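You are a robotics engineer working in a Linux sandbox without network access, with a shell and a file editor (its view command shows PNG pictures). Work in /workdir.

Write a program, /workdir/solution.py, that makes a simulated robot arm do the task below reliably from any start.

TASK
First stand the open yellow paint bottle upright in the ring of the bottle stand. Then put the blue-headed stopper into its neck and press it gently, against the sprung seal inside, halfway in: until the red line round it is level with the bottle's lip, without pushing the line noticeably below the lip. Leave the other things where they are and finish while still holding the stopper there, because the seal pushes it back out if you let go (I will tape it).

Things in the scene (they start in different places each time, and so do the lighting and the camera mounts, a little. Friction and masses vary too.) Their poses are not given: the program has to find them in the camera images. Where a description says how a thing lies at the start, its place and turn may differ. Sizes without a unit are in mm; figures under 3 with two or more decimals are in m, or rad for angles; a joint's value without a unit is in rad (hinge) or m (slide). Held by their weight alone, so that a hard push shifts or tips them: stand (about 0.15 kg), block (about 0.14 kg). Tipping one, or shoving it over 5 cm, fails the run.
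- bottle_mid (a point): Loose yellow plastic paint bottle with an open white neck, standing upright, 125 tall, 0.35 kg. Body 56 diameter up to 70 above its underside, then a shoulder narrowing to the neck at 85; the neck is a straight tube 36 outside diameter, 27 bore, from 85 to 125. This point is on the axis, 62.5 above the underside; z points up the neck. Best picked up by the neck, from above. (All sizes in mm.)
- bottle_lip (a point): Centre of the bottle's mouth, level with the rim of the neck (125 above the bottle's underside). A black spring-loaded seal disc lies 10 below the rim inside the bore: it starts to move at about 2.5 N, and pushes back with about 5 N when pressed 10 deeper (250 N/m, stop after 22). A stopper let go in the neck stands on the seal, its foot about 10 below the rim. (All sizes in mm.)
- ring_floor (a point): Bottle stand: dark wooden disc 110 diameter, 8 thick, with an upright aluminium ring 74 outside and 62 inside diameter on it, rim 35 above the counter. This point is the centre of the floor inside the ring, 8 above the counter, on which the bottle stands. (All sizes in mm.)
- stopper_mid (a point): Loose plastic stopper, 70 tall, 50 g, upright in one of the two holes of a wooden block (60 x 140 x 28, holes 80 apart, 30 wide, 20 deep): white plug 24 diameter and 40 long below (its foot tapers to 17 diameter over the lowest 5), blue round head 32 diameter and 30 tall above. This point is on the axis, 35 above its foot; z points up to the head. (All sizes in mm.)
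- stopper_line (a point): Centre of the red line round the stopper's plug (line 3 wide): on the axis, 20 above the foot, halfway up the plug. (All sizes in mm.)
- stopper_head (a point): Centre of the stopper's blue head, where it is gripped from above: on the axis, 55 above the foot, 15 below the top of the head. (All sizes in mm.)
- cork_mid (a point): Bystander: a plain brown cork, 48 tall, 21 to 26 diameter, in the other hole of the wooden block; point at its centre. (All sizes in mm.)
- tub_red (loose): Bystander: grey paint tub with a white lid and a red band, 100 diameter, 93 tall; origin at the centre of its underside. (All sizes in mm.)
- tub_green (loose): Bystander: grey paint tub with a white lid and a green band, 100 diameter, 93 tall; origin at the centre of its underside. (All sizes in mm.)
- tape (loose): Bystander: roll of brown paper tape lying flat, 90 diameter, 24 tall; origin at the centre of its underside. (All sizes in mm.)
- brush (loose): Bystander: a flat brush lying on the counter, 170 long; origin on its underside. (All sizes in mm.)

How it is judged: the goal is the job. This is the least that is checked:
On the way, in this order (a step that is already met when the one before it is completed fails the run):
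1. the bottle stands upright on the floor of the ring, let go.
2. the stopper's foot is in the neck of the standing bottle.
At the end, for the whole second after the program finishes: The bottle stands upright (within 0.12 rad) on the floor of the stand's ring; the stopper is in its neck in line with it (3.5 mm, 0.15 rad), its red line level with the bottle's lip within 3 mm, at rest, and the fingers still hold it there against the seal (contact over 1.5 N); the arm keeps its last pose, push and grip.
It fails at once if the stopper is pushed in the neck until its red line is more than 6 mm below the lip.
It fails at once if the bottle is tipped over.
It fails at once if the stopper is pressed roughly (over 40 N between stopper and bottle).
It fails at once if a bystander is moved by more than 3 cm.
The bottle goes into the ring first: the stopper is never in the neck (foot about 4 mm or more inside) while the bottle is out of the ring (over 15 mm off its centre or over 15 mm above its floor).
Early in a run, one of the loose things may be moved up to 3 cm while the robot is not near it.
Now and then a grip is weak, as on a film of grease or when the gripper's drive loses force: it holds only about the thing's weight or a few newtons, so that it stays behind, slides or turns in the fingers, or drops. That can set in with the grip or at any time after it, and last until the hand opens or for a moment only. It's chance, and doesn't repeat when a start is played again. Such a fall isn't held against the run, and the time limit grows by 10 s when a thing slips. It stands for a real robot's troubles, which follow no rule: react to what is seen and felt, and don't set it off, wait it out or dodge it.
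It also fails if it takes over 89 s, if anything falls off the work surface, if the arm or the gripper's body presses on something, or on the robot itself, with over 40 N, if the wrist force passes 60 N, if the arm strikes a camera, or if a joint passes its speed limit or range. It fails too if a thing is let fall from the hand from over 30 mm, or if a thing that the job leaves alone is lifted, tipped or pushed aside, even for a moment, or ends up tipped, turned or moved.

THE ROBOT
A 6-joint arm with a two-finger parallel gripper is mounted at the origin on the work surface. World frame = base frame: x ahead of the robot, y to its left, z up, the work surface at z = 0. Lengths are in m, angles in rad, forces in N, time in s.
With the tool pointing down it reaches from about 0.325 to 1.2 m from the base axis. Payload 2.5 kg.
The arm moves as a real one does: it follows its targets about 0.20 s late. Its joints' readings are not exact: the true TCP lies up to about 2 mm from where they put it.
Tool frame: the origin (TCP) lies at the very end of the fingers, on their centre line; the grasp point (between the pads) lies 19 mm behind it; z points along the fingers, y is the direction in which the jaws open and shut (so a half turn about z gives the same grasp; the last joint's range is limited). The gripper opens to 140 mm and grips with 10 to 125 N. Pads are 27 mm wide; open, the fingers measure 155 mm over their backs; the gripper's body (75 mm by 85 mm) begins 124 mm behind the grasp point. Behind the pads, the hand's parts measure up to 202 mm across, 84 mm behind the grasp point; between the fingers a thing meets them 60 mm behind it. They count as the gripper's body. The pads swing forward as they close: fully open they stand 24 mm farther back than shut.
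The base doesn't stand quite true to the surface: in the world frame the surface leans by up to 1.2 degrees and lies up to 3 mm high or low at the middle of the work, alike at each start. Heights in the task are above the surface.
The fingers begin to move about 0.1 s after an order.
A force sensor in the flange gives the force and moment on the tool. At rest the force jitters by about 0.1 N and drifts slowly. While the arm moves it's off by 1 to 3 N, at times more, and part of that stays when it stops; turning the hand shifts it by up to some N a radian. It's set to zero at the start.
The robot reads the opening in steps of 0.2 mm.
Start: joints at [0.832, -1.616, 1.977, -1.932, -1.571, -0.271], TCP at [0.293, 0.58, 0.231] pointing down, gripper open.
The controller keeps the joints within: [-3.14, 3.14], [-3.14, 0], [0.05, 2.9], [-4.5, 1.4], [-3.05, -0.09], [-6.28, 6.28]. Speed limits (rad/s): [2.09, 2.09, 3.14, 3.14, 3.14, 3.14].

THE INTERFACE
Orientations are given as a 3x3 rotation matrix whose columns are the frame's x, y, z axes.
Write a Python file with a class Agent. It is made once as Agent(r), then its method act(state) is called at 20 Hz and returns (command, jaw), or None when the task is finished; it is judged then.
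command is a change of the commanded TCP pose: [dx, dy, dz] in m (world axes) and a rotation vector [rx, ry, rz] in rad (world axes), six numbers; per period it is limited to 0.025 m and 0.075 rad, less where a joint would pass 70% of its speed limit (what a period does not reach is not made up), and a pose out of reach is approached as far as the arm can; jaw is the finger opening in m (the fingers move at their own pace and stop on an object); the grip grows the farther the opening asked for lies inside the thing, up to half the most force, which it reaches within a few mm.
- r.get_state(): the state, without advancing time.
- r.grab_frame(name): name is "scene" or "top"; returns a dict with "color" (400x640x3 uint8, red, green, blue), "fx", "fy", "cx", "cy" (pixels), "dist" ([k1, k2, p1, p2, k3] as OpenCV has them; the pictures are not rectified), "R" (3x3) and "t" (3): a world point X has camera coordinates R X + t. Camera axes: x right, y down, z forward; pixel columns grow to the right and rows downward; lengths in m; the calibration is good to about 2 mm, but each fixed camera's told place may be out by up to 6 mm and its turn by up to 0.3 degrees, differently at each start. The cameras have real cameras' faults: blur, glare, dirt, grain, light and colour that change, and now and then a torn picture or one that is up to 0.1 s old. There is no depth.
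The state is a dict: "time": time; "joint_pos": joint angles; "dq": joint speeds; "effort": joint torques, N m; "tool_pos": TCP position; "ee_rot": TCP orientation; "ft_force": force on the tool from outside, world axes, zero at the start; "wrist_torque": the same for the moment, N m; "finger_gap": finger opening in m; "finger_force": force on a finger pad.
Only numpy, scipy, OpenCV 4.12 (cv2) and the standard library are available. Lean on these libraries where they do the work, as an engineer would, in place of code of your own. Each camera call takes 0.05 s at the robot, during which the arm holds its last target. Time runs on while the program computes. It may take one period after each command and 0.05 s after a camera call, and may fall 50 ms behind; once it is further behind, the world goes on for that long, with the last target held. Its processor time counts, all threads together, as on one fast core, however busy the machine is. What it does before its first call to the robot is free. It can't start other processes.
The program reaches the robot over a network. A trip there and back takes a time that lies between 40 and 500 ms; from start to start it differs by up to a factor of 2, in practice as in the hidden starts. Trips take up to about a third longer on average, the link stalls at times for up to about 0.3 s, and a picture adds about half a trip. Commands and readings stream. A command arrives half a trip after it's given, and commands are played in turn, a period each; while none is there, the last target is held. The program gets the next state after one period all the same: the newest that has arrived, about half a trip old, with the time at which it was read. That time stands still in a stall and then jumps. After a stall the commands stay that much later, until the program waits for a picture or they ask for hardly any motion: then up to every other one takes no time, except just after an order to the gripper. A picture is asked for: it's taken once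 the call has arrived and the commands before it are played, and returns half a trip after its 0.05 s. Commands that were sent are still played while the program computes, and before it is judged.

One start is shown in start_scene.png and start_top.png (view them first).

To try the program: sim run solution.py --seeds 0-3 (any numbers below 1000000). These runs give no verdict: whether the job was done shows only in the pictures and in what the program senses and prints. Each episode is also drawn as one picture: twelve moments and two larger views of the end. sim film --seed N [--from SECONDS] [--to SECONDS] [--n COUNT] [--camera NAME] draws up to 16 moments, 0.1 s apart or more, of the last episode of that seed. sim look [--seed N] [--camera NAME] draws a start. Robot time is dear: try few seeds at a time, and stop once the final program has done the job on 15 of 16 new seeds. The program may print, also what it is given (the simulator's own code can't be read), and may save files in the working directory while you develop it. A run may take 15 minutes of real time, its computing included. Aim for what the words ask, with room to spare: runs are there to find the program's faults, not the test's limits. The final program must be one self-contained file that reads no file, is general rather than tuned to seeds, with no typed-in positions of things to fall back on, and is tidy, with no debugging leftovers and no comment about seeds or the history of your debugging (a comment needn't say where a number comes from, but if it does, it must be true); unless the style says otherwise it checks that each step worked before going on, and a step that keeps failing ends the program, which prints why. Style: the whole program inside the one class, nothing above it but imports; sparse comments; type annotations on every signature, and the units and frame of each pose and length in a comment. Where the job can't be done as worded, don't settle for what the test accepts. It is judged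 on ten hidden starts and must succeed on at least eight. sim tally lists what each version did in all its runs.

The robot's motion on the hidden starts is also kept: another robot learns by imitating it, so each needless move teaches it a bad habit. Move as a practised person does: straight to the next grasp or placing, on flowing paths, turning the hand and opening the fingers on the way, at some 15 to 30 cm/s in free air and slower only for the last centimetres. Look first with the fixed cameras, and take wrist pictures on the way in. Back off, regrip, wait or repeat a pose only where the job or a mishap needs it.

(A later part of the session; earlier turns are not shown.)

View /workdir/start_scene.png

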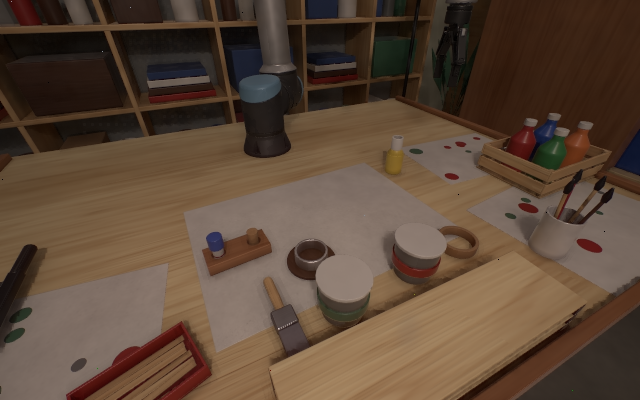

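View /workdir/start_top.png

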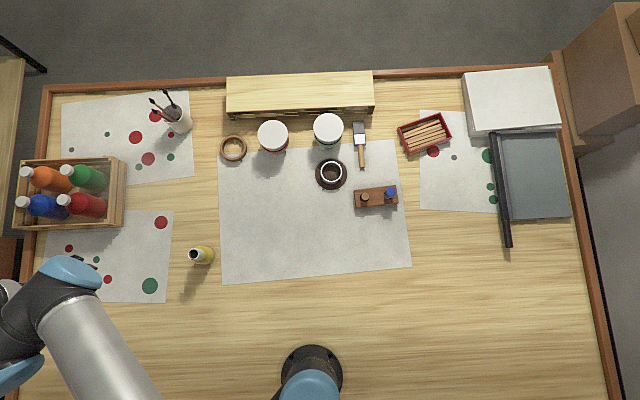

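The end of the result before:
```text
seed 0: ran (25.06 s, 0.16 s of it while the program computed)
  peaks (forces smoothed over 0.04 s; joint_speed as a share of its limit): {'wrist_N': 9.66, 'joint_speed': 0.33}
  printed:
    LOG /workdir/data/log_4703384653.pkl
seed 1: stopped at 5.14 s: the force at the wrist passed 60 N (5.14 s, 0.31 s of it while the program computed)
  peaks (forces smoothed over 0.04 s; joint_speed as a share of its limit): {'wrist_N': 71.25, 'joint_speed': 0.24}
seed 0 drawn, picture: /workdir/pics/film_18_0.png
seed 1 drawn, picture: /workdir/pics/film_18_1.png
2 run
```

View /workdir/pics/film_18_0.png

View /workdir/pics/film_18_1.png

```bash
cd /workdir; cat > dev/show.py <<'E'
import sys,pickle,numpy as np,cv2
np.set_printoptions(precision=2,suppress=True,linewidth=220)
L=pickle.load(open(sys.argv[1],'rb')); mode=sys.argv[2]
if mode=='st':
    a,b,k=map(float,sys.argv[3:6])
    for s in L['st'][::int(k)]:
        if a<=s['time']<=b: print('%.2f'%s['time'],(s['pos']*1e3).round(1),'err',((s['tool_pos']-s['pos'])*1e3),'F',s['ft_force'],'M',s['wrist_torque']*1e3//1,'jaw %.1f %.1f %.1f'%(s['jaw']*1e3,s['finger_gap']*1e3,s['finger_force']))
if mode=='n':
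    for n in L['notes']:
        if n[1]=='match':
            if n[2]>1 or len(sys.argv)>3: print('%.2f'%n[0],'match',L['frames'][n[2]]['name'],n[3],n[5],'q %.2f'%n[6],len(n[4]))
        elif n[0]>1 or len(sys.argv)>3: print('%.2f'%n[0],*n[1:])
    for f in L['frames']: print('%.2f'%f['state']['time'],f['x'][12:15]*[1e3,57.3,57.3],(f['x'][15:24]*1e3).round(1),(np.sqrt(np.diag(f['cov']))[15:24]*1e3).round(1))
if mode=='im':
    T=[]
    for i,f in enumerate(L['frames']):
        ms=[n for n in L['notes'] if n[1]=='match' and n[2]==i]
        if i<2 or not ms: continue
        c=np.round(ms[-1][4].mean(0) if ms[-1][3]!='stand' else ms[0][4].mean(0)).astype(int)-40
        im=cv2.resize(cv2.getRectSubPix(f['color'],(81,81),(float(c[0]+40),float(c[1]+40)))[...,::-1],None,fx=5,fy=5,interpolation=cv2.INTER_CUBIC)
        for m in ms:
            for u in m[4]: cv2.circle(im,tuple(int(v) for v in np.round((u-c+.5)*5-.5)),1,(0,255,0) if m[6]>.45 else (0,0,255),-1)
        cv2.putText(im,'%.1f %s'%(f['state']['time'],f['name']),(5,20),0,.6,(255,0,255),2); T.append(im)
    while len(T)%4: T.append(T[0]*0)
    cv2.imwrite('/workdir/pics/im.png',np.vstack([np.hstack(T[i:i+4]) for i in range(0,len(T),4)]))
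E
f=data/log_4703384653.pkl; python3 dev/show.py $f n; python3 dev/show.py $f im; python3 dev/show.py $f st 0 30 3
```

View /workdir/pics/im.png

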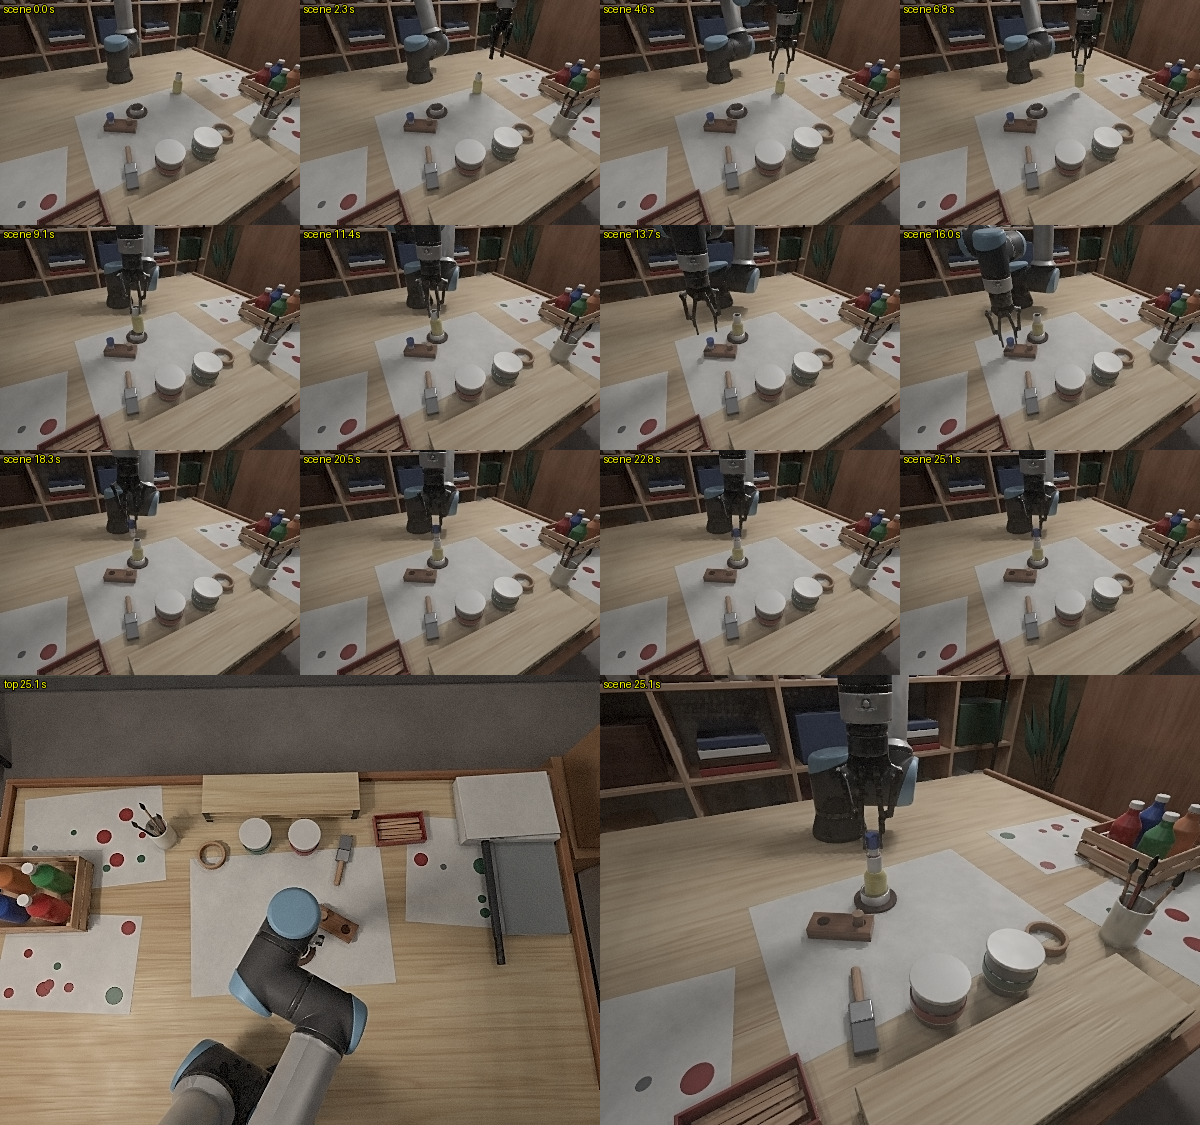

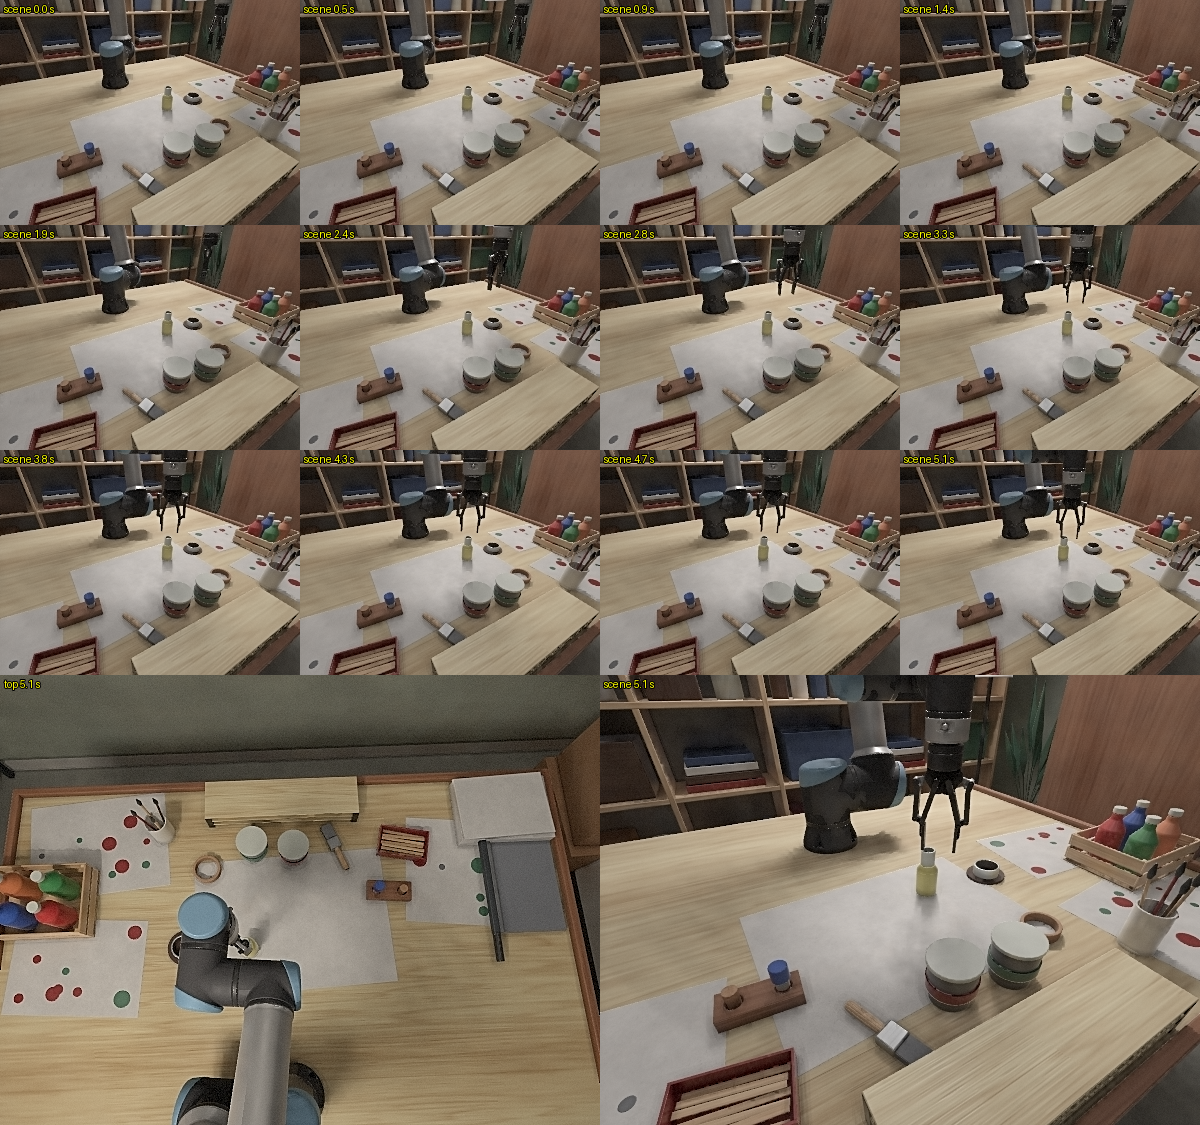

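```text
3.67 match scene bottle [-0.3  0.1] q 0.72 156
3.67 fuse [ 0.3 -0.1] 1.2
3.92 match top bottle [-3.9  -2.75] q 0.56 112
5.87 fuse [-0.] 0.0
6.12 match scene bottle [ 3.65 -0.2 ] q 0.54 156
8.82 match scene bottle [3.1  0.65] q 0.58 186
8.82 fuse [-3.1  -0.65] 3.3
8.82 match scene stand [0.   0.05] q 0.74 246
8.82 fuse [ 0.   -0.05] 0.2
9.06 match top bottle [0.5  5.15] q 0.16 108
9.06 match top stand [-0.3  1.8] q 0.22 222
12.10 fuse [0.02] 15.0
14.36 match scene bottle [2.7 2.1] q 0.78 143
14.36 fuse [-2.7 -2.1] 8.3
14.36 fuse [-2.7 -2.1] 0.4
14.36 match scene stopper [0.2  0.35] q 1.00 56
14.36 fuse [-0.2  -0.35] 1.5
14.60 match top bottle [-0.35  0.25] q 0.78 108
14.60 match top stopper [10.8   0.75] q 0.00 36
16.40 fuse [-0.] 0.1
16.71 match scene stopper [-1.5  0.5] q 0.91 56
19.12 match scene bottle [-0.1 -0.1] q 0.78 134
19.12 fuse [0.1 0.1] 0.5
19.12 match scene stopper [-1.   0.9] q 0.84 58
19.12 fuse [ 1.  -0.9] 2.2
19.35 match top bottle [4.95 0.5 ] q 0.31 78
19.35 match top stopper [ 1.15 -7.2 ] q 0.16 38
23.69 match scene bottle [-0.05  0.4 ] q 0.81 115
23.69 match scene stopper [-0.1   0.15] q 0.90 58
0.17 [0. 0. 0.] [0. 0. 0. 0. 0. 0. 0. 0. 0.] [50. 50. 50. 50. 50. 50. 50. 50. 50.]
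0.41 [0. 0. 0.] [0. 0. 0. 0. 0. 0. 0. 0. 0.] [50. 50. 50. 50. 50. 50. 50. 50. 50.]
3.67 [ 4.47 -0.66  0.72] [ 347.8  250.2   10.   424.9  -47.9    5.1  478.5 -191.5   11. ] [2.8 3.  2.8 2.7 2.6 2.6 2.7 2.5 2.5]
3.92 [ 4.44 -0.68  0.69] [ 347.6  250.2    9.9  424.8  -47.7    5.2  478.5 -191.4   11.1] [2.8 3.  2.7 2.7 2.6 2.5 2.7 2.5 2.5]
6.12 [ 4.44 -0.68  0.69] [ 347.6  250.2    9.9  424.8  -47.7    5.2  478.5 -191.4   11.1] [2.7 1.8 2.8 2.7 2.5 2.5 2.6 2.4 2.5]
8.82 [ 4.44 -0.68  0.69] [ 425.4  -48.4   55.2  424.8  -47.7    5.2  478.5 -191.4   11.1] [2.7 1.8 2.8 2.7 2.5 2.5 2.6 2.4 2.5]
9.06 [ 4.06 -0.7   0.54] [ 426.   -47.7   53.8  421.5  -53.8    5.   475.2 -197.5   11.2] [2.7 1.7 2.7 2.4 1.6 2.5 2.4 1.5 2.5]
14.36 [ 1.57 -0.69 -0.41] [ 416.2  -51.1   12.6  422.4  -52.8    3.   476.9 -197.2   11.5] [2.8 2.  2.5 2.4 1.6 2.5 2.4 1.5 2.5]
14.60 [ 1.32 -0.68 -0.37] [ 428.5  -48.3   12.2  422.1  -52.7    2.7  476.9 -197.1   11. ] [2.6 1.7 2.5 2.4 1.6 2.5 2.4 1.5 2.5]
16.71 [ 1.32 -0.68 -0.37] [ 428.5  -48.3   12.2  422.1  -52.7    2.7  476.8 -197.8   11. ] [2.6 1.7 2.5 2.4 1.6 2.5 2.6 0.9 2.6]
19.12 [ 1.32 -0.68 -0.37] [428.5 -48.3  12.2 422.1 -52.7   2.7 430.1 -50.  149.1] [2.6 1.7 2.5 2.4 1.6 2.5 2.6 0.9 2.6]
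19.35 [-0.5  -0.69 -0.31] [425.6 -46.   10.4 419.8 -50.5   0.8 427.7 -50.3 146.5] [2.2 1.1 2.4 2.1 1.1 2.4 2.1 0.9 2.2]
23.69 [-0.5  -0.69 -0.31] [425.6 -46.   10.4 419.8 -50.5   0.8 426.8 -47.7 116.5] [2.2 1.1 2.4 2.1 1.1 2.4 2.1 0.9 2.2]
0.00 [293.4 578.7 230.9] err [-0.25  1.45  0.29] F [0. 0. 0.] M [-1. -1.  0.] jaw 70.0 140.1 0.0
0.72 [295.6 565.7 228.3] err [-2.47 14.51  2.9 ] F [-0.01  0.01  0.04] M [-4. -4.  1.] jaw 70.0 140.1 0.0
0.88 [299.6 542.2 223.6] err [-6.19 36.62  7.33] F [-0.13  0.77 -0.19] M [92. 18. -3.] jaw 70.0 124.0 0.0
1.02 [303.7 517.9 218.8] err [-8.76 51.98 10.39] F [ 1.31  1.83 -0.28] M [115.  13.  -2.] jaw 70.0 86.5 0.0
1.18 [307.8 493.6 213.9] err [-9.74 58.53 11.78] F [0.13 0.17 0.07] M [70.  2. -6.] jaw 70.0 70.0 0.0
1.32 [312.  469.3 209.1] err [-10.18  61.61  12.45] F [-1.04  0.78 -0.99] M [36. -9. -6.] jaw 70.0 70.0 0.0
1.48 [316.1 445.  204.2] err [-9.97 60.72 12.31] F [0.91 0.45 0.02] M [  5. -33.  -8.] jaw 70.0 70.0 0.0
1.62 [320.3 420.7 199.4] err [-10.19  62.15  12.61] F [1.72 0.46 0.66] M [-17. -82. -11.] jaw 70.0 70.0 0.0
1.77 [324.4 396.4 194.5] err [-10.17  62.16  12.62] F [ 2.32  0.93 -1.37] M [ -36. -104.  -23.] jaw 70.0 70.0 0.0
1.93 [328.5 372.1 189.7] err [-9.93 60.8  12.34] F [ 5.09 -1.11 -0.42] M [ -62. -139.  -32.] jaw 70.0 70.0 0.0
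2.08 [332.7 347.8 184.8] err [-9.92 60.79 12.35] F [ 3.81 -2.73 -0.45] M [-105. -140.  -31.] jaw 70.0 70.0 0.0
2.22 [336.8 323.5 180. ] err [-10.15  62.13  12.61] F [ 2.83 -4.55 -0.17] M [-155. -152.  -47.] jaw 70.0 70.0 0.0
2.37 [340.9 299.2 175.2] err [-10.14  62.13  12.6 ] F [ 4.03 -4.71 -1.06] M [-200. -183.  -59.] jaw 70.0 70.0 0.0
2.52 [345.  275.3 170.4] err [-9.84 60.38 12.24] F [ 3.71 -5.97 -0.02] M [-216. -196.  -71.] jaw 70.0 70.0 0.0
2.67 [348.  257.9 166.9] err [-8.65 53.41 10.84] F [ 5.3  -5.77 -0.79] M [-239. -183.  -78.] jaw 70.0 70.0 0.0
2.83 [349.4 249.3 165.2] err [-6.08 38.16  7.77] F [ 4.62 -6.87  0.25] M [-330. -192.  -93.] jaw 70.0 70.0 0.0
2.98 [349.6 248.3 165. ] err [-2.99 19.38  3.97] F [ 5.29 -7.67 -0.48] M [-349. -204.  -82.] jaw 70.0 70.0 0.0
3.12 [349.6 248.3 165. ] err [-1.03  6.84  1.39] F [ 5.06 -8.09 -1.06] M [-399. -193.  -81.] jaw 70.0 70.0 0.0
3.27 [349.6 248.3 165. ] err [-0.28  1.93  0.39] F [ 5.03 -7.75  0.31] M [-328. -192.  -82.] jaw 70.0 70.0 0.0
3.42 [349.6 248.3 163.5] err [-0.04  0.41  1.59] F [ 4.41 -7.68 -0.15] M [-308. -167.  -85.] jaw 70.0 70.0 0.0
4.07 [349.4 248.4 150. ] err [ 0.23 -0.17 15.  ] F [ 4.22 -7.2   0.04] M [-284. -160.  -80.] jaw 70.0 70.0 0.0
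4.22 [349.1 248.7 132. ] err [ 0.59 -0.31 31.64] F [ 4.97 -7.57  0.79] M [-280. -176.  -80.] jaw 70.0 70.0 0.0
4.37 [348.8 248.8 114.5] err [ 0.87 -0.39 40.34] F [ 3.84 -7.8  -0.62] M [-309. -156.  -83.] jaw 70.0 70.0 0.0
4.52 [348.7 249.  103.9] err [ 0.79 -0.35 36.05] F [ 4.81 -7.9  -0.06] M [-309. -181.  -87.] jaw 70.0 70.0 0.0
4.67 [348.6 249.  101.9] err [ 0.53 -0.2  21.38] F [ 4.7  -8.47 -1.15] M [-286. -175.  -83.] jaw 70.0 70.0 0.0
4.82 [348.6 249.  101.9] err [ 0.15 -0.1   8.27] F [ 4.85 -7.99 -1.03] M [-308. -176.  -88.] jaw 70.0 70.0 0.0
4.96 [348.6 249.  101.9] err [-0.06 -0.05  2.35] F [ 4.61 -7.55 -0.69] M [-291. -162.  -78.] jaw 70.0 70.0 0.0
5.12 [348.6 249.  101.9] err [-0.03 -0.01  0.53] F [ 4.38 -7.89 -0.23] M [-301. -175.  -84.] jaw 70.0 70.0 0.0
5.26 [348.6 249.  101.9] err [-0.01 -0.    0.13] F [ 4.48 -8.2   0.15] M [-309. -171.  -86.] jaw 30.0 70.0 0.0
5.41 [348.6 249.  101.9] err [-0.    0.    0.03] F [ 4.47 -7.87 -0.02] M [-308. -172.  -88.] jaw 30.0 69.1 0.0
5.56 [348.6 249.  101.9] err [0.29 0.16 0.26] F [ 7.15 -2.26  8.91] M [ 1737. -1002.  -126.] jaw 30.0 34.5 55.4
5.71 [348.6 249.  101.9] err [0.47 0.18 0.43] F [ 5.14 -6.54  4.39] M [ 250. -371. -106.] jaw 30.0 34.1 59.6
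5.87 [348.7 249.  103.4] err [ 0.45  0.2  -1.07] F [ 5.04 -6.45  4.47] M [ 247. -363.  -92.] jaw 30.0 34.1 59.6
6.28 [348.8 248.8 116.9] err [  0.3    0.37 -14.57] F [ 5.1  -6.47  4.43] M [ 249. -364.  -96.] jaw 30.0 34.1 59.6
6.42 [349.2 248.2 143.9] err [ -0.68   0.72 -40.91] F [ 4.01 -7.95 -5.97] M [-407. -165.  -92.] jaw 30.0 34.0 59.7
6.58 [354.7 227.8 173.7] err [ -6.51  20.92 -61.62] F [ 4.08 -7.78 -6.27] M [-338. -183.  -88.] jaw 30.0 34.0 59.7
6.72 [364.8 188.9 176. ] err [-15.89  58.9  -42.78] F [ 5.2  -6.69 -5.6 ] M [-121. -125.  -83.] jaw 30.0 34.0 59.8
6.87 [375.  149.7 175.3] err [-21.83  86.   -16.89] F [ 4.21 -5.09 -1.81] M [ 67. -80. -79.] jaw 30.0 34.0 59.9
7.03 [385.2 110.5 174.7] err [-23.28  93.32  -3.03] F [ 4.73 -7.9  -4.09] M [-245. -149.  -83.] jaw 30.0 34.0 59.8
7.17 [395.3  71.3 174.1] err [-24.4   97.67   0.17] F [ 5.05 -5.52 -2.47] M [-288. -166.  -90.] jaw 30.0 34.0 59.8
7.33 [405.5  32.1 173.5] err [-23.98  96.21   0.96] F [ 5.57 -7.   -4.97] M [-344. -159.  -86.] jaw 30.0 34.0 59.8
7.47 [415.1  -4.8 172.9] err [-23.41  94.18   1.07] F [ 4.44 -6.53 -4.52] M [-333. -182.  -89.] jaw 30.0 34.0 59.8
7.62 [422.4 -33.2 170.9] err [-20.62  83.55   2.49] F [ 4.14 -7.16 -6.17] M [-352. -172.  -82.] jaw 30.0 34.0 59.8
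7.78 [426.5 -49.5 161.3] err [-15.17  62.41  11.58] F [ 4.6  -7.16 -4.78] M [-428. -195.  -81.] jaw 30.0 34.0 59.8
7.92 [426.5 -49.6 149.8] err [-7.21 31.01 21.38] F [ 4.65 -7.05 -3.6 ] M [-532. -208.  -86.] jaw 30.0 34.0 59.7
8.07 [426.4 -49.5 147.2] err [-2.26 10.74 17.9 ] F [ 4.68 -8.12 -4.15] M [-643. -257.  -83.] jaw 30.0 34.0 59.7
8.22 [426.4 -49.5 147.2] err [-0.76  2.8   7.74] F [ 4.12 -7.78 -4.48] M [-448. -180.  -86.] jaw 30.0 34.0 59.7
8.38 [426.4 -49.5 147.2] err [-0.5   0.8   1.68] F [ 4.51 -8.43 -4.77] M [-375. -165.  -91.] jaw 30.0 34.0 59.8
8.53 [426.4 -49.5 147.2] err [-0.37  0.33  0.14] F [ 4.62 -7.59 -4.45] M [-350. -171.  -82.] jaw 30.0 34.0 59.8
9.15 [424.2 -53.2 142.3] err [1.94 3.82 4.52] F [ 4.7  -7.74 -4.34] M [-339. -160.  -86.] jaw 30.0 34.0 59.8
9.30 [422.4 -56.1 138.4] err [3.67 6.54 8.23] F [ 4.95 -7.57 -4.01] M [-287. -201.  -92.] jaw 30.0 34.0 59.8
9.45 [422.4 -56.1 137.3] err [2.43 4.45 6.47] F [ 4.75 -7.49 -4.17] M [-322. -175.  -83.] jaw 30.0 34.0 59.8
9.61 [422.3 -56.1 135.8] err [0.57 1.61 4.01] F [ 5.14 -8.29 -4.18] M [-386. -136.  -89.] jaw 30.0 34.0 59.8
9.76 [422.3 -56.1 134.3] err [-0.05  0.52  3.82] F [ 4.93 -8.38 -4.42] M [-373. -164.  -89.] jaw 30.0 34.0 59.8
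9.91 [422.3 -56.1 132.8] err [-0.2   0.23  3.88] F [ 4.71 -8.06 -4.02] M [-353. -172.  -85.] jaw 30.0 34.0 59.8
10.05 [422.3 -56.  131.3] err [-0.25  0.17  3.98] F [ 4.39 -7.77 -4.31] M [-346. -160.  -83.] jaw 30.0 34.0 59.8
10.21 [422.3 -56.  129.8] err [-0.26  0.15  3.9 ] F [ 4.69 -7.67 -4.43] M [-347. -169.  -93.] jaw 30.0 34.0 59.8
10.35 [422.2 -56.  128.3] err [-0.26  0.15  3.98] F [ 4.91 -8.33 -4.32] M [-353. -171.  -95.] jaw 30.0 34.0 59.8
10.51 [422.2 -56.  126.8] err [-0.26  0.15  3.9 ] F [ 4.72 -7.49 -3.56] M [-303. -123.  -89.] jaw 30.0 34.0 59.9
10.66 [422.2 -56.  126.3] err [ 0.15 -0.13  3.46] F [ 1.6  -7.76 10.96] M [ 150. 1119.    3.] jaw 30.0 34.0 62.5
10.80 [422.2 -56.  126.3] err [-0.23  0.08  1.62] F [ 3.49 -8.38 -2.93] M [-489.  182.  -74.] jaw 30.0 34.0 59.8
10.96 [422.2 -56.  126.3] err [-0.3   0.13  0.24] F [ 4.65 -7.83 -4.5 ] M [-478.  -23.  -76.] jaw 30.0 34.0 59.7
11.11 [422.2 -56.  126.3] err [-0.35  0.17 -0.23] F [ 4.17 -8.03 -4.54] M [-501.    1.  -84.] jaw 30.0 34.0 59.7
11.26 [422.2 -56.  126.3] err [-0.34  0.17 -0.33] F [ 4.12 -8.25 -4.53] M [-500.    4.  -81.] jaw 30.0 34.0 59.7
11.41 [422.2 -56.  126.3] err [-0.34  0.17 -0.35] F [ 4.25 -8.22 -4.58] M [-493.   -2.  -77.] jaw 65.0 34.0 59.7
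11.55 [422.2 -56.  126.3] err [-0.34  0.17 -0.36] F [ 4.35 -7.82 -4.52] M [-483.    5.  -74.] jaw 65.0 34.0 59.7
11.71 [422.2 -56.  126.3] err [-0.04  0.02 -0.05] F [ 4.65 -7.83  0.06] M [-299. -177.  -88.] jaw 65.0 60.5 0.0
11.86 [422.2 -56.  126.3] err [ 0.    0.01 -0.  ] F [ 4.89 -7.62 -0.15] M [-295. -172.  -83.] jaw 65.0 65.0 0.0
12.01 [422.2 -56.  126.3] err [0. 0. 0.] F [ 4.94 -7.99 -0.53] M [-305. -177.  -87.] jaw 65.0 65.0 0.0
12.16 [422.3 -56.1 130.8] err [-0.05  0.06 -4.5 ] F [ 4.84 -7.59 -0.36] M [-298. -169.  -84.] jaw 65.0 65.0 0.0
12.31 [422.5 -56.3 148.8] err [ -0.26   0.29 -22.48] F [ 4.82 -7.78 -0.41] M [-306. -171.  -92.] jaw 65.0 65.0 0.0
12.46 [423.8 -59.1 180. ] err [ -1.68   3.15 -50.83] F [ 4.3  -7.38 -1.17] M [-300. -168.  -84.] jaw 65.0 65.0 0.0
12.61 [436.4 -90.9 194.1] err [-14.08  34.83 -52.57] F [ 4.48 -6.61 -1.52] M [-298. -173.  -92.] jaw 65.0 65.0 0.0
12.75 [ 450.9 -128.   186.4] err [-27.24  69.4  -22.39] F [ 2.78 -6.34  0.52] M [-57. -82. -84.] jaw 65.0 65.0 0.0
12.91 [ 465.3 -165.   178.5] err [-33.07  86.35   7.13] F [ 4.42 -6.44  0.54] M [-133. -117.  -83.] jaw 65.0 65.0 0.0
13.05 [ 476.4 -193.5  159.5] err [-32.26  84.97  28.38] F [ 5.08 -6.95  0.67] M [-194. -167.  -75.] jaw 65.0 65.0 0.0
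13.20 [ 478.3 -198.7  132.4] err [-20.21  54.68  50.12] F [ 4.54 -6.37  0.99] M [-250. -182.  -79.] jaw 65.0 65.0 0.0
13.35 [ 478.  -198.5  113.3] err [-7.49 22.28 55.97] F [ 6.91 -7.08  1.23] M [-382. -268.  -63.] jaw 65.0 65.0 0.0
13.51 [ 477.9 -198.4  103.2] err [-1.4   5.29 41.76] F [ 4.89 -5.22 -0.38] M [-282. -211.  -68.] jaw 65.0 65.0 0.0
13.65 [ 477.9 -198.3  101.5] err [-0.15  1.15 23.24] F [ 4.19 -5.99 -1.32] M [-227. -183.  -57.] jaw 65.0 65.0 0.0
13.81 [ 477.9 -198.3  101.5] err [-0.05  0.25  8.15] F [ 4.27 -5.79 -0.06] M [-160. -174.  -61.] jaw 65.0 65.0 0.0
13.96 [ 477.9 -198.3  101.5] err [-0.09  0.12  2.11] F [ 3.41 -5.27  0.49] M [-163. -155.  -51.] jaw 65.0 65.0 0.0
14.11 [ 477.9 -198.3  100. ] err [-0.02  0.02  1.99] F [ 4.58 -4.94  0.24] M [-154. -163.  -57.] jaw 65.0 65.0 0.0
14.75 [ 477.8 -198.1   86.5] err [ 0.15 -0.22 14.99] F [ 4.45 -5.26  0.21] M [-164. -167.  -57.] jaw 65.0 65.0 0.0
14.90 [ 477.6 -197.8   68.5] err [ 0.44 -0.56 31.68] F [ 4.51 -5.7   0.57] M [-169. -176.  -58.] jaw 65.0 65.0 0.0
15.04 [ 477.4 -197.6   55.3] err [ 0.62 -0.72 36.68] F [ 4.01 -5.73  0.66] M [-174. -168.  -60.] jaw 65.0 65.0 0.0
15.20 [ 477.4 -197.6   51. ] err [ 0.44 -0.52 25.17] F [ 5.25 -5.93  0.34] M [-168. -190.  -72.] jaw 65.0 65.0 0.0
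15.34 [ 477.4 -197.6   51. ] err [ 0.17 -0.22 11.84] F [ 4.41 -5.57 -1.34] M [-174. -181.  -69.] jaw 65.0 65.0 0.0
15.49 [ 477.4 -197.6   51. ] err [-0.05  0.01  3.53] F [ 4.26 -5.54 -0.04] M [-166. -152.  -66.] jaw 65.0 65.0 0.0
15.65 [ 477.4 -197.6   51. ] err [-0.04  0.03  0.78] F [ 5.86 -5.92 -0.46] M [-178. -197.  -71.] jaw 65.0 65.0 0.0
15.79 [ 477.4 -197.6   51. ] err [-0.02  0.02  0.19] F [ 5.85 -5.11 -0.34] M [-164. -201.  -69.] jaw 26.0 65.0 0.0
15.94 [ 477.4 -197.6   51. ] err [-0.    0.    0.05] F [ 5.44 -4.95 -0.25] M [-165. -198.  -61.] jaw 26.0 64.1 0.0
16.09 [ 477.4 -197.6   51. ] err [0.1  0.01 0.08] F [ 6.1  -1.47 13.71] M [1081. -299.  -72.] jaw 26.0 29.6 53.4
16.24 [ 477.4 -197.6   51. ] err [ 0.31 -0.13  0.3 ] F [ 4.84 -3.23  5.74] M [ 549. -136.  -72.] jaw 26.0 29.1 60.7
16.40 [ 477.4 -197.6   52.5] err [ 0.3  -0.11 -1.19] F [ 4.84 -3.26  5.6 ] M [ 540. -125.  -68.] jaw 26.0 29.1 60.7
16.86 [ 477.5 -197.8   66. ] err [  0.14   0.06 -14.69] F [ 4.99 -3.17  5.71] M [ 545. -126.  -70.] jaw 26.0 29.1 60.7
17.02 [ 477.9 -198.1   93. ] err [ -0.52   0.59 -40.84] F [ 4.85 -5.29 -1.16] M [-165. -164.  -65.] jaw 26.0 29.1 60.9
17.17 [ 478.3 -198.6  132. ] err [ -1.01   1.04 -71.29] F [ 4.74 -5.12 -1.58] M [-180. -170.  -64.] jaw 26.0 29.1 60.9
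17.32 [ 478.5 -198.1  172.5] err [ -0.75   0.14 -91.25] F [ 4.25 -5.41 -2.21] M [-179. -164.  -63.] jaw 26.0 29.1 60.9
17.46 [ 471.  -174.4  201.4] err [  7.46 -24.27 -89.75] F [ 4.83 -5.62 -2.64] M [-197. -170.  -62.] jaw 26.0 29.1 60.9
17.62 [ 458.7 -136.2  205.7] err [ 20.28 -62.13 -53.69] F [ 5.94 -5.77 -1.37] M [-386. -230.  -60.] jaw 26.0 29.1 60.9
17.76 [446.8 -99.4 208.4] err [ 28.5  -86.13 -24.61] F [ 4.75 -7.65 -0.25] M [-413. -254.  -72.] jaw 26.0 29.1 60.9
17.92 [437.5 -70.6 209.8] err [ 27.54 -82.58  -9.28] F [ 5.84 -5.33 -0.18] M [-255. -203.  -72.] jaw 26.0 29.1 60.9
18.07 [431.3 -51.4 204.5] err [ 22.27 -66.12   1.92] F [ 4.69 -5.   -0.46] M [-152. -171.  -73.] jaw 26.0 29.1 60.9
18.22 [430.7 -49.8 192.5] err [ 12.54 -36.14  16.32] F [ 3.77 -8.19 -0.65] M [-150. -141.  -81.] jaw 26.0 29.1 60.9
18.36 [430.6 -49.8 189.1] err [  5.27 -14.17  17.5 ] F [ 4.6  -6.14  1.47] M [ -49. -116.  -79.] jaw 26.0 29.1 60.9
18.52 [430.6 -49.8 189.1] err [ 1.34 -3.44  8.49] F [ 4.45 -6.7  -0.61] M [-156. -167.  -86.] jaw 26.0 29.1 60.9
18.66 [430.6 -49.8 189.1] err [ 0.25 -0.83  2.62] F [ 4.98 -6.46 -1.51] M [-196. -167.  -74.] jaw 26.0 29.1 60.9
18.82 [430.6 -49.8 189.1] err [ 0.01 -0.15  0.55] F [ 4.64 -6.24 -0.85] M [-217. -171.  -76.] jaw 26.0 29.1 60.9
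19.45 [430.1 -47.6 183.3] err [ 0.48 -2.14  5.76] F [ 5.07 -7.11 -0.62] M [-235. -185.  -79.] jaw 26.0 29.1 60.9
19.60 [430.  -47.1 181.6] err [ 0.62 -2.54  7.21] F [ 5.57 -6.87 -0.47] M [-248. -199.  -79.] jaw 26.0 29.1 60.9
19.74 [430.  -47.1 180.4] err [ 0.36 -1.38  5.31] F [ 4.63 -6.86 -0.24] M [-212. -190.  -72.] jaw 26.0 29.1 60.9
19.90 [430.  -47.1 179.2] err [ 0.06 -0.32  3.46] F [ 4.5  -6.95 -0.51] M [-212. -185.  -76.] jaw 26.0 29.1 60.9
20.05 [430.  -47.1 178. ] err [ 0.02 -0.05  3.05] F [ 4.83 -6.71 -0.47] M [-205. -177.  -74.] jaw 26.0 29.1 60.9
20.20 [429.9 -47.1 176.8] err [0.01 0.02 2.99] F [ 5.15 -6.67 -0.07] M [-208. -178.  -77.] jaw 26.0 29.1 60.9
20.34 [429.9 -47.1 175.6] err [0.01 0.03 3.05] F [ 5.17 -7.09 -0.36] M [-223. -183.  -84.] jaw 26.0 29.1 60.9
20.49 [429.9 -47.2 174.4] err [0.01 0.03 3.04] F [ 5.21 -7.07 -0.75] M [-229. -205.  -80.] jaw 26.0 29.1 60.9
20.65 [429.9 -47.2 173.2] err [0.01 0.03 2.97] F [ 5.75 -6.94 -0.69] M [-222. -213.  -82.] jaw 26.0 29.1 60.9
20.80 [429.9 -47.2 172. ] err [0.   0.03 2.97] F [ 5.25 -6.82 -0.25] M [-210. -196.  -76.] jaw 26.0 29.1 60.9
20.95 [429.9 -47.2 170.8] err [0.01 0.03 2.97] F [ 4.85 -6.7  -0.46] M [-224. -180.  -71.] jaw 26.0 29.1 60.9
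21.09 [429.9 -47.2 169.6] err [0.01 0.03 3.04] F [ 5.29 -6.89 -0.33] M [-224. -179.  -71.] jaw 26.0 29.1 60.9
21.25 [429.8 -47.2 168.4] err [-0.01  0.04  2.96] F [ 5.07 -6.74  0.11] M [-221. -126.  -78.] jaw 26.0 29.1 60.9
21.40 [429.8 -47.2 167.2] err [-0.01  0.04  2.96] F [ 4.9  -6.17  0.15] M [-211. -125.  -74.] jaw 26.0 29.1 60.9
21.55 [429.8 -47.2 166. ] err [-0.01  0.04  2.96] F [ 4.43 -5.95 -0.42] M [-202. -130.  -71.] jaw 26.0 29.1 60.9
21.69 [429.8 -47.2 164.8] err [-0.    0.04  3.03] F [ 4.69 -6.28 -0.06] M [-206. -118.  -74.] jaw 26.0 29.1 60.9
21.85 [429.8 -47.2 163.6] err [ 0.12 -0.02  3.14] F [ 5.1  -5.92  2.64] M [-55.  32. -75.] jaw 26.0 29.1 61.1
22.00 [429.8 -47.2 162.4] err [ 0.14 -0.03  3.16] F [ 4.23 -5.85  2.95] M [-37.  53. -76.] jaw 26.0 29.1 61.1
22.15 [429.8 -47.2 161.2] err [ 0.16 -0.03  3.18] F [ 4.29 -5.86  2.66] M [  3.  49. -76.] jaw 26.0 29.1 61.1
22.30 [429.7 -47.2 160. ] err [ 0.18 -0.03  3.2 ] F [ 4.46 -5.56  3.1 ] M [ 35.  57. -80.] jaw 26.0 29.1 61.1
22.45 [429.7 -47.2 159.2] err [ 0.19 -0.04  2.82] F [ 4.57 -5.44  3.63] M [ 82.  59. -81.] jaw 26.0 29.1 61.2
22.60 [429.7 -47.2 159.2] err [ 0.19 -0.05  1.64] F [ 4.16 -5.69  3.89] M [100.  71. -79.] jaw 26.0 29.1 61.2
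22.74 [429.7 -47.2 159.2] err [ 0.18 -0.06  0.72] F [ 4.62 -6.04  3.78] M [114.  57. -86.] jaw 26.0 29.1 61.2
22.90 [429.7 -47.2 159.2] err [ 0.19 -0.06  0.36] F [ 4.64 -5.57  3.85] M [132.  72. -85.] jaw 26.0 29.1 61.2
23.05 [429.7 -47.2 159.2] err [ 0.2  -0.07  0.29] F [ 4.47 -5.76  4.15] M [124.  74. -81.] jaw 26.0 29.1 61.2
23.20 [429.7 -47.2 159.2] err [ 0.2  -0.07  0.27] F [ 4.48 -5.75  4.07] M [124.  87. -78.] jaw 26.0 29.1 61.2
23.34 [429.7 -47.2 159.2] err [ 0.2  -0.07  0.26] F [ 4.64 -5.8   3.91] M [134.  87. -84.] jaw 26.0 29.1 61.2
```

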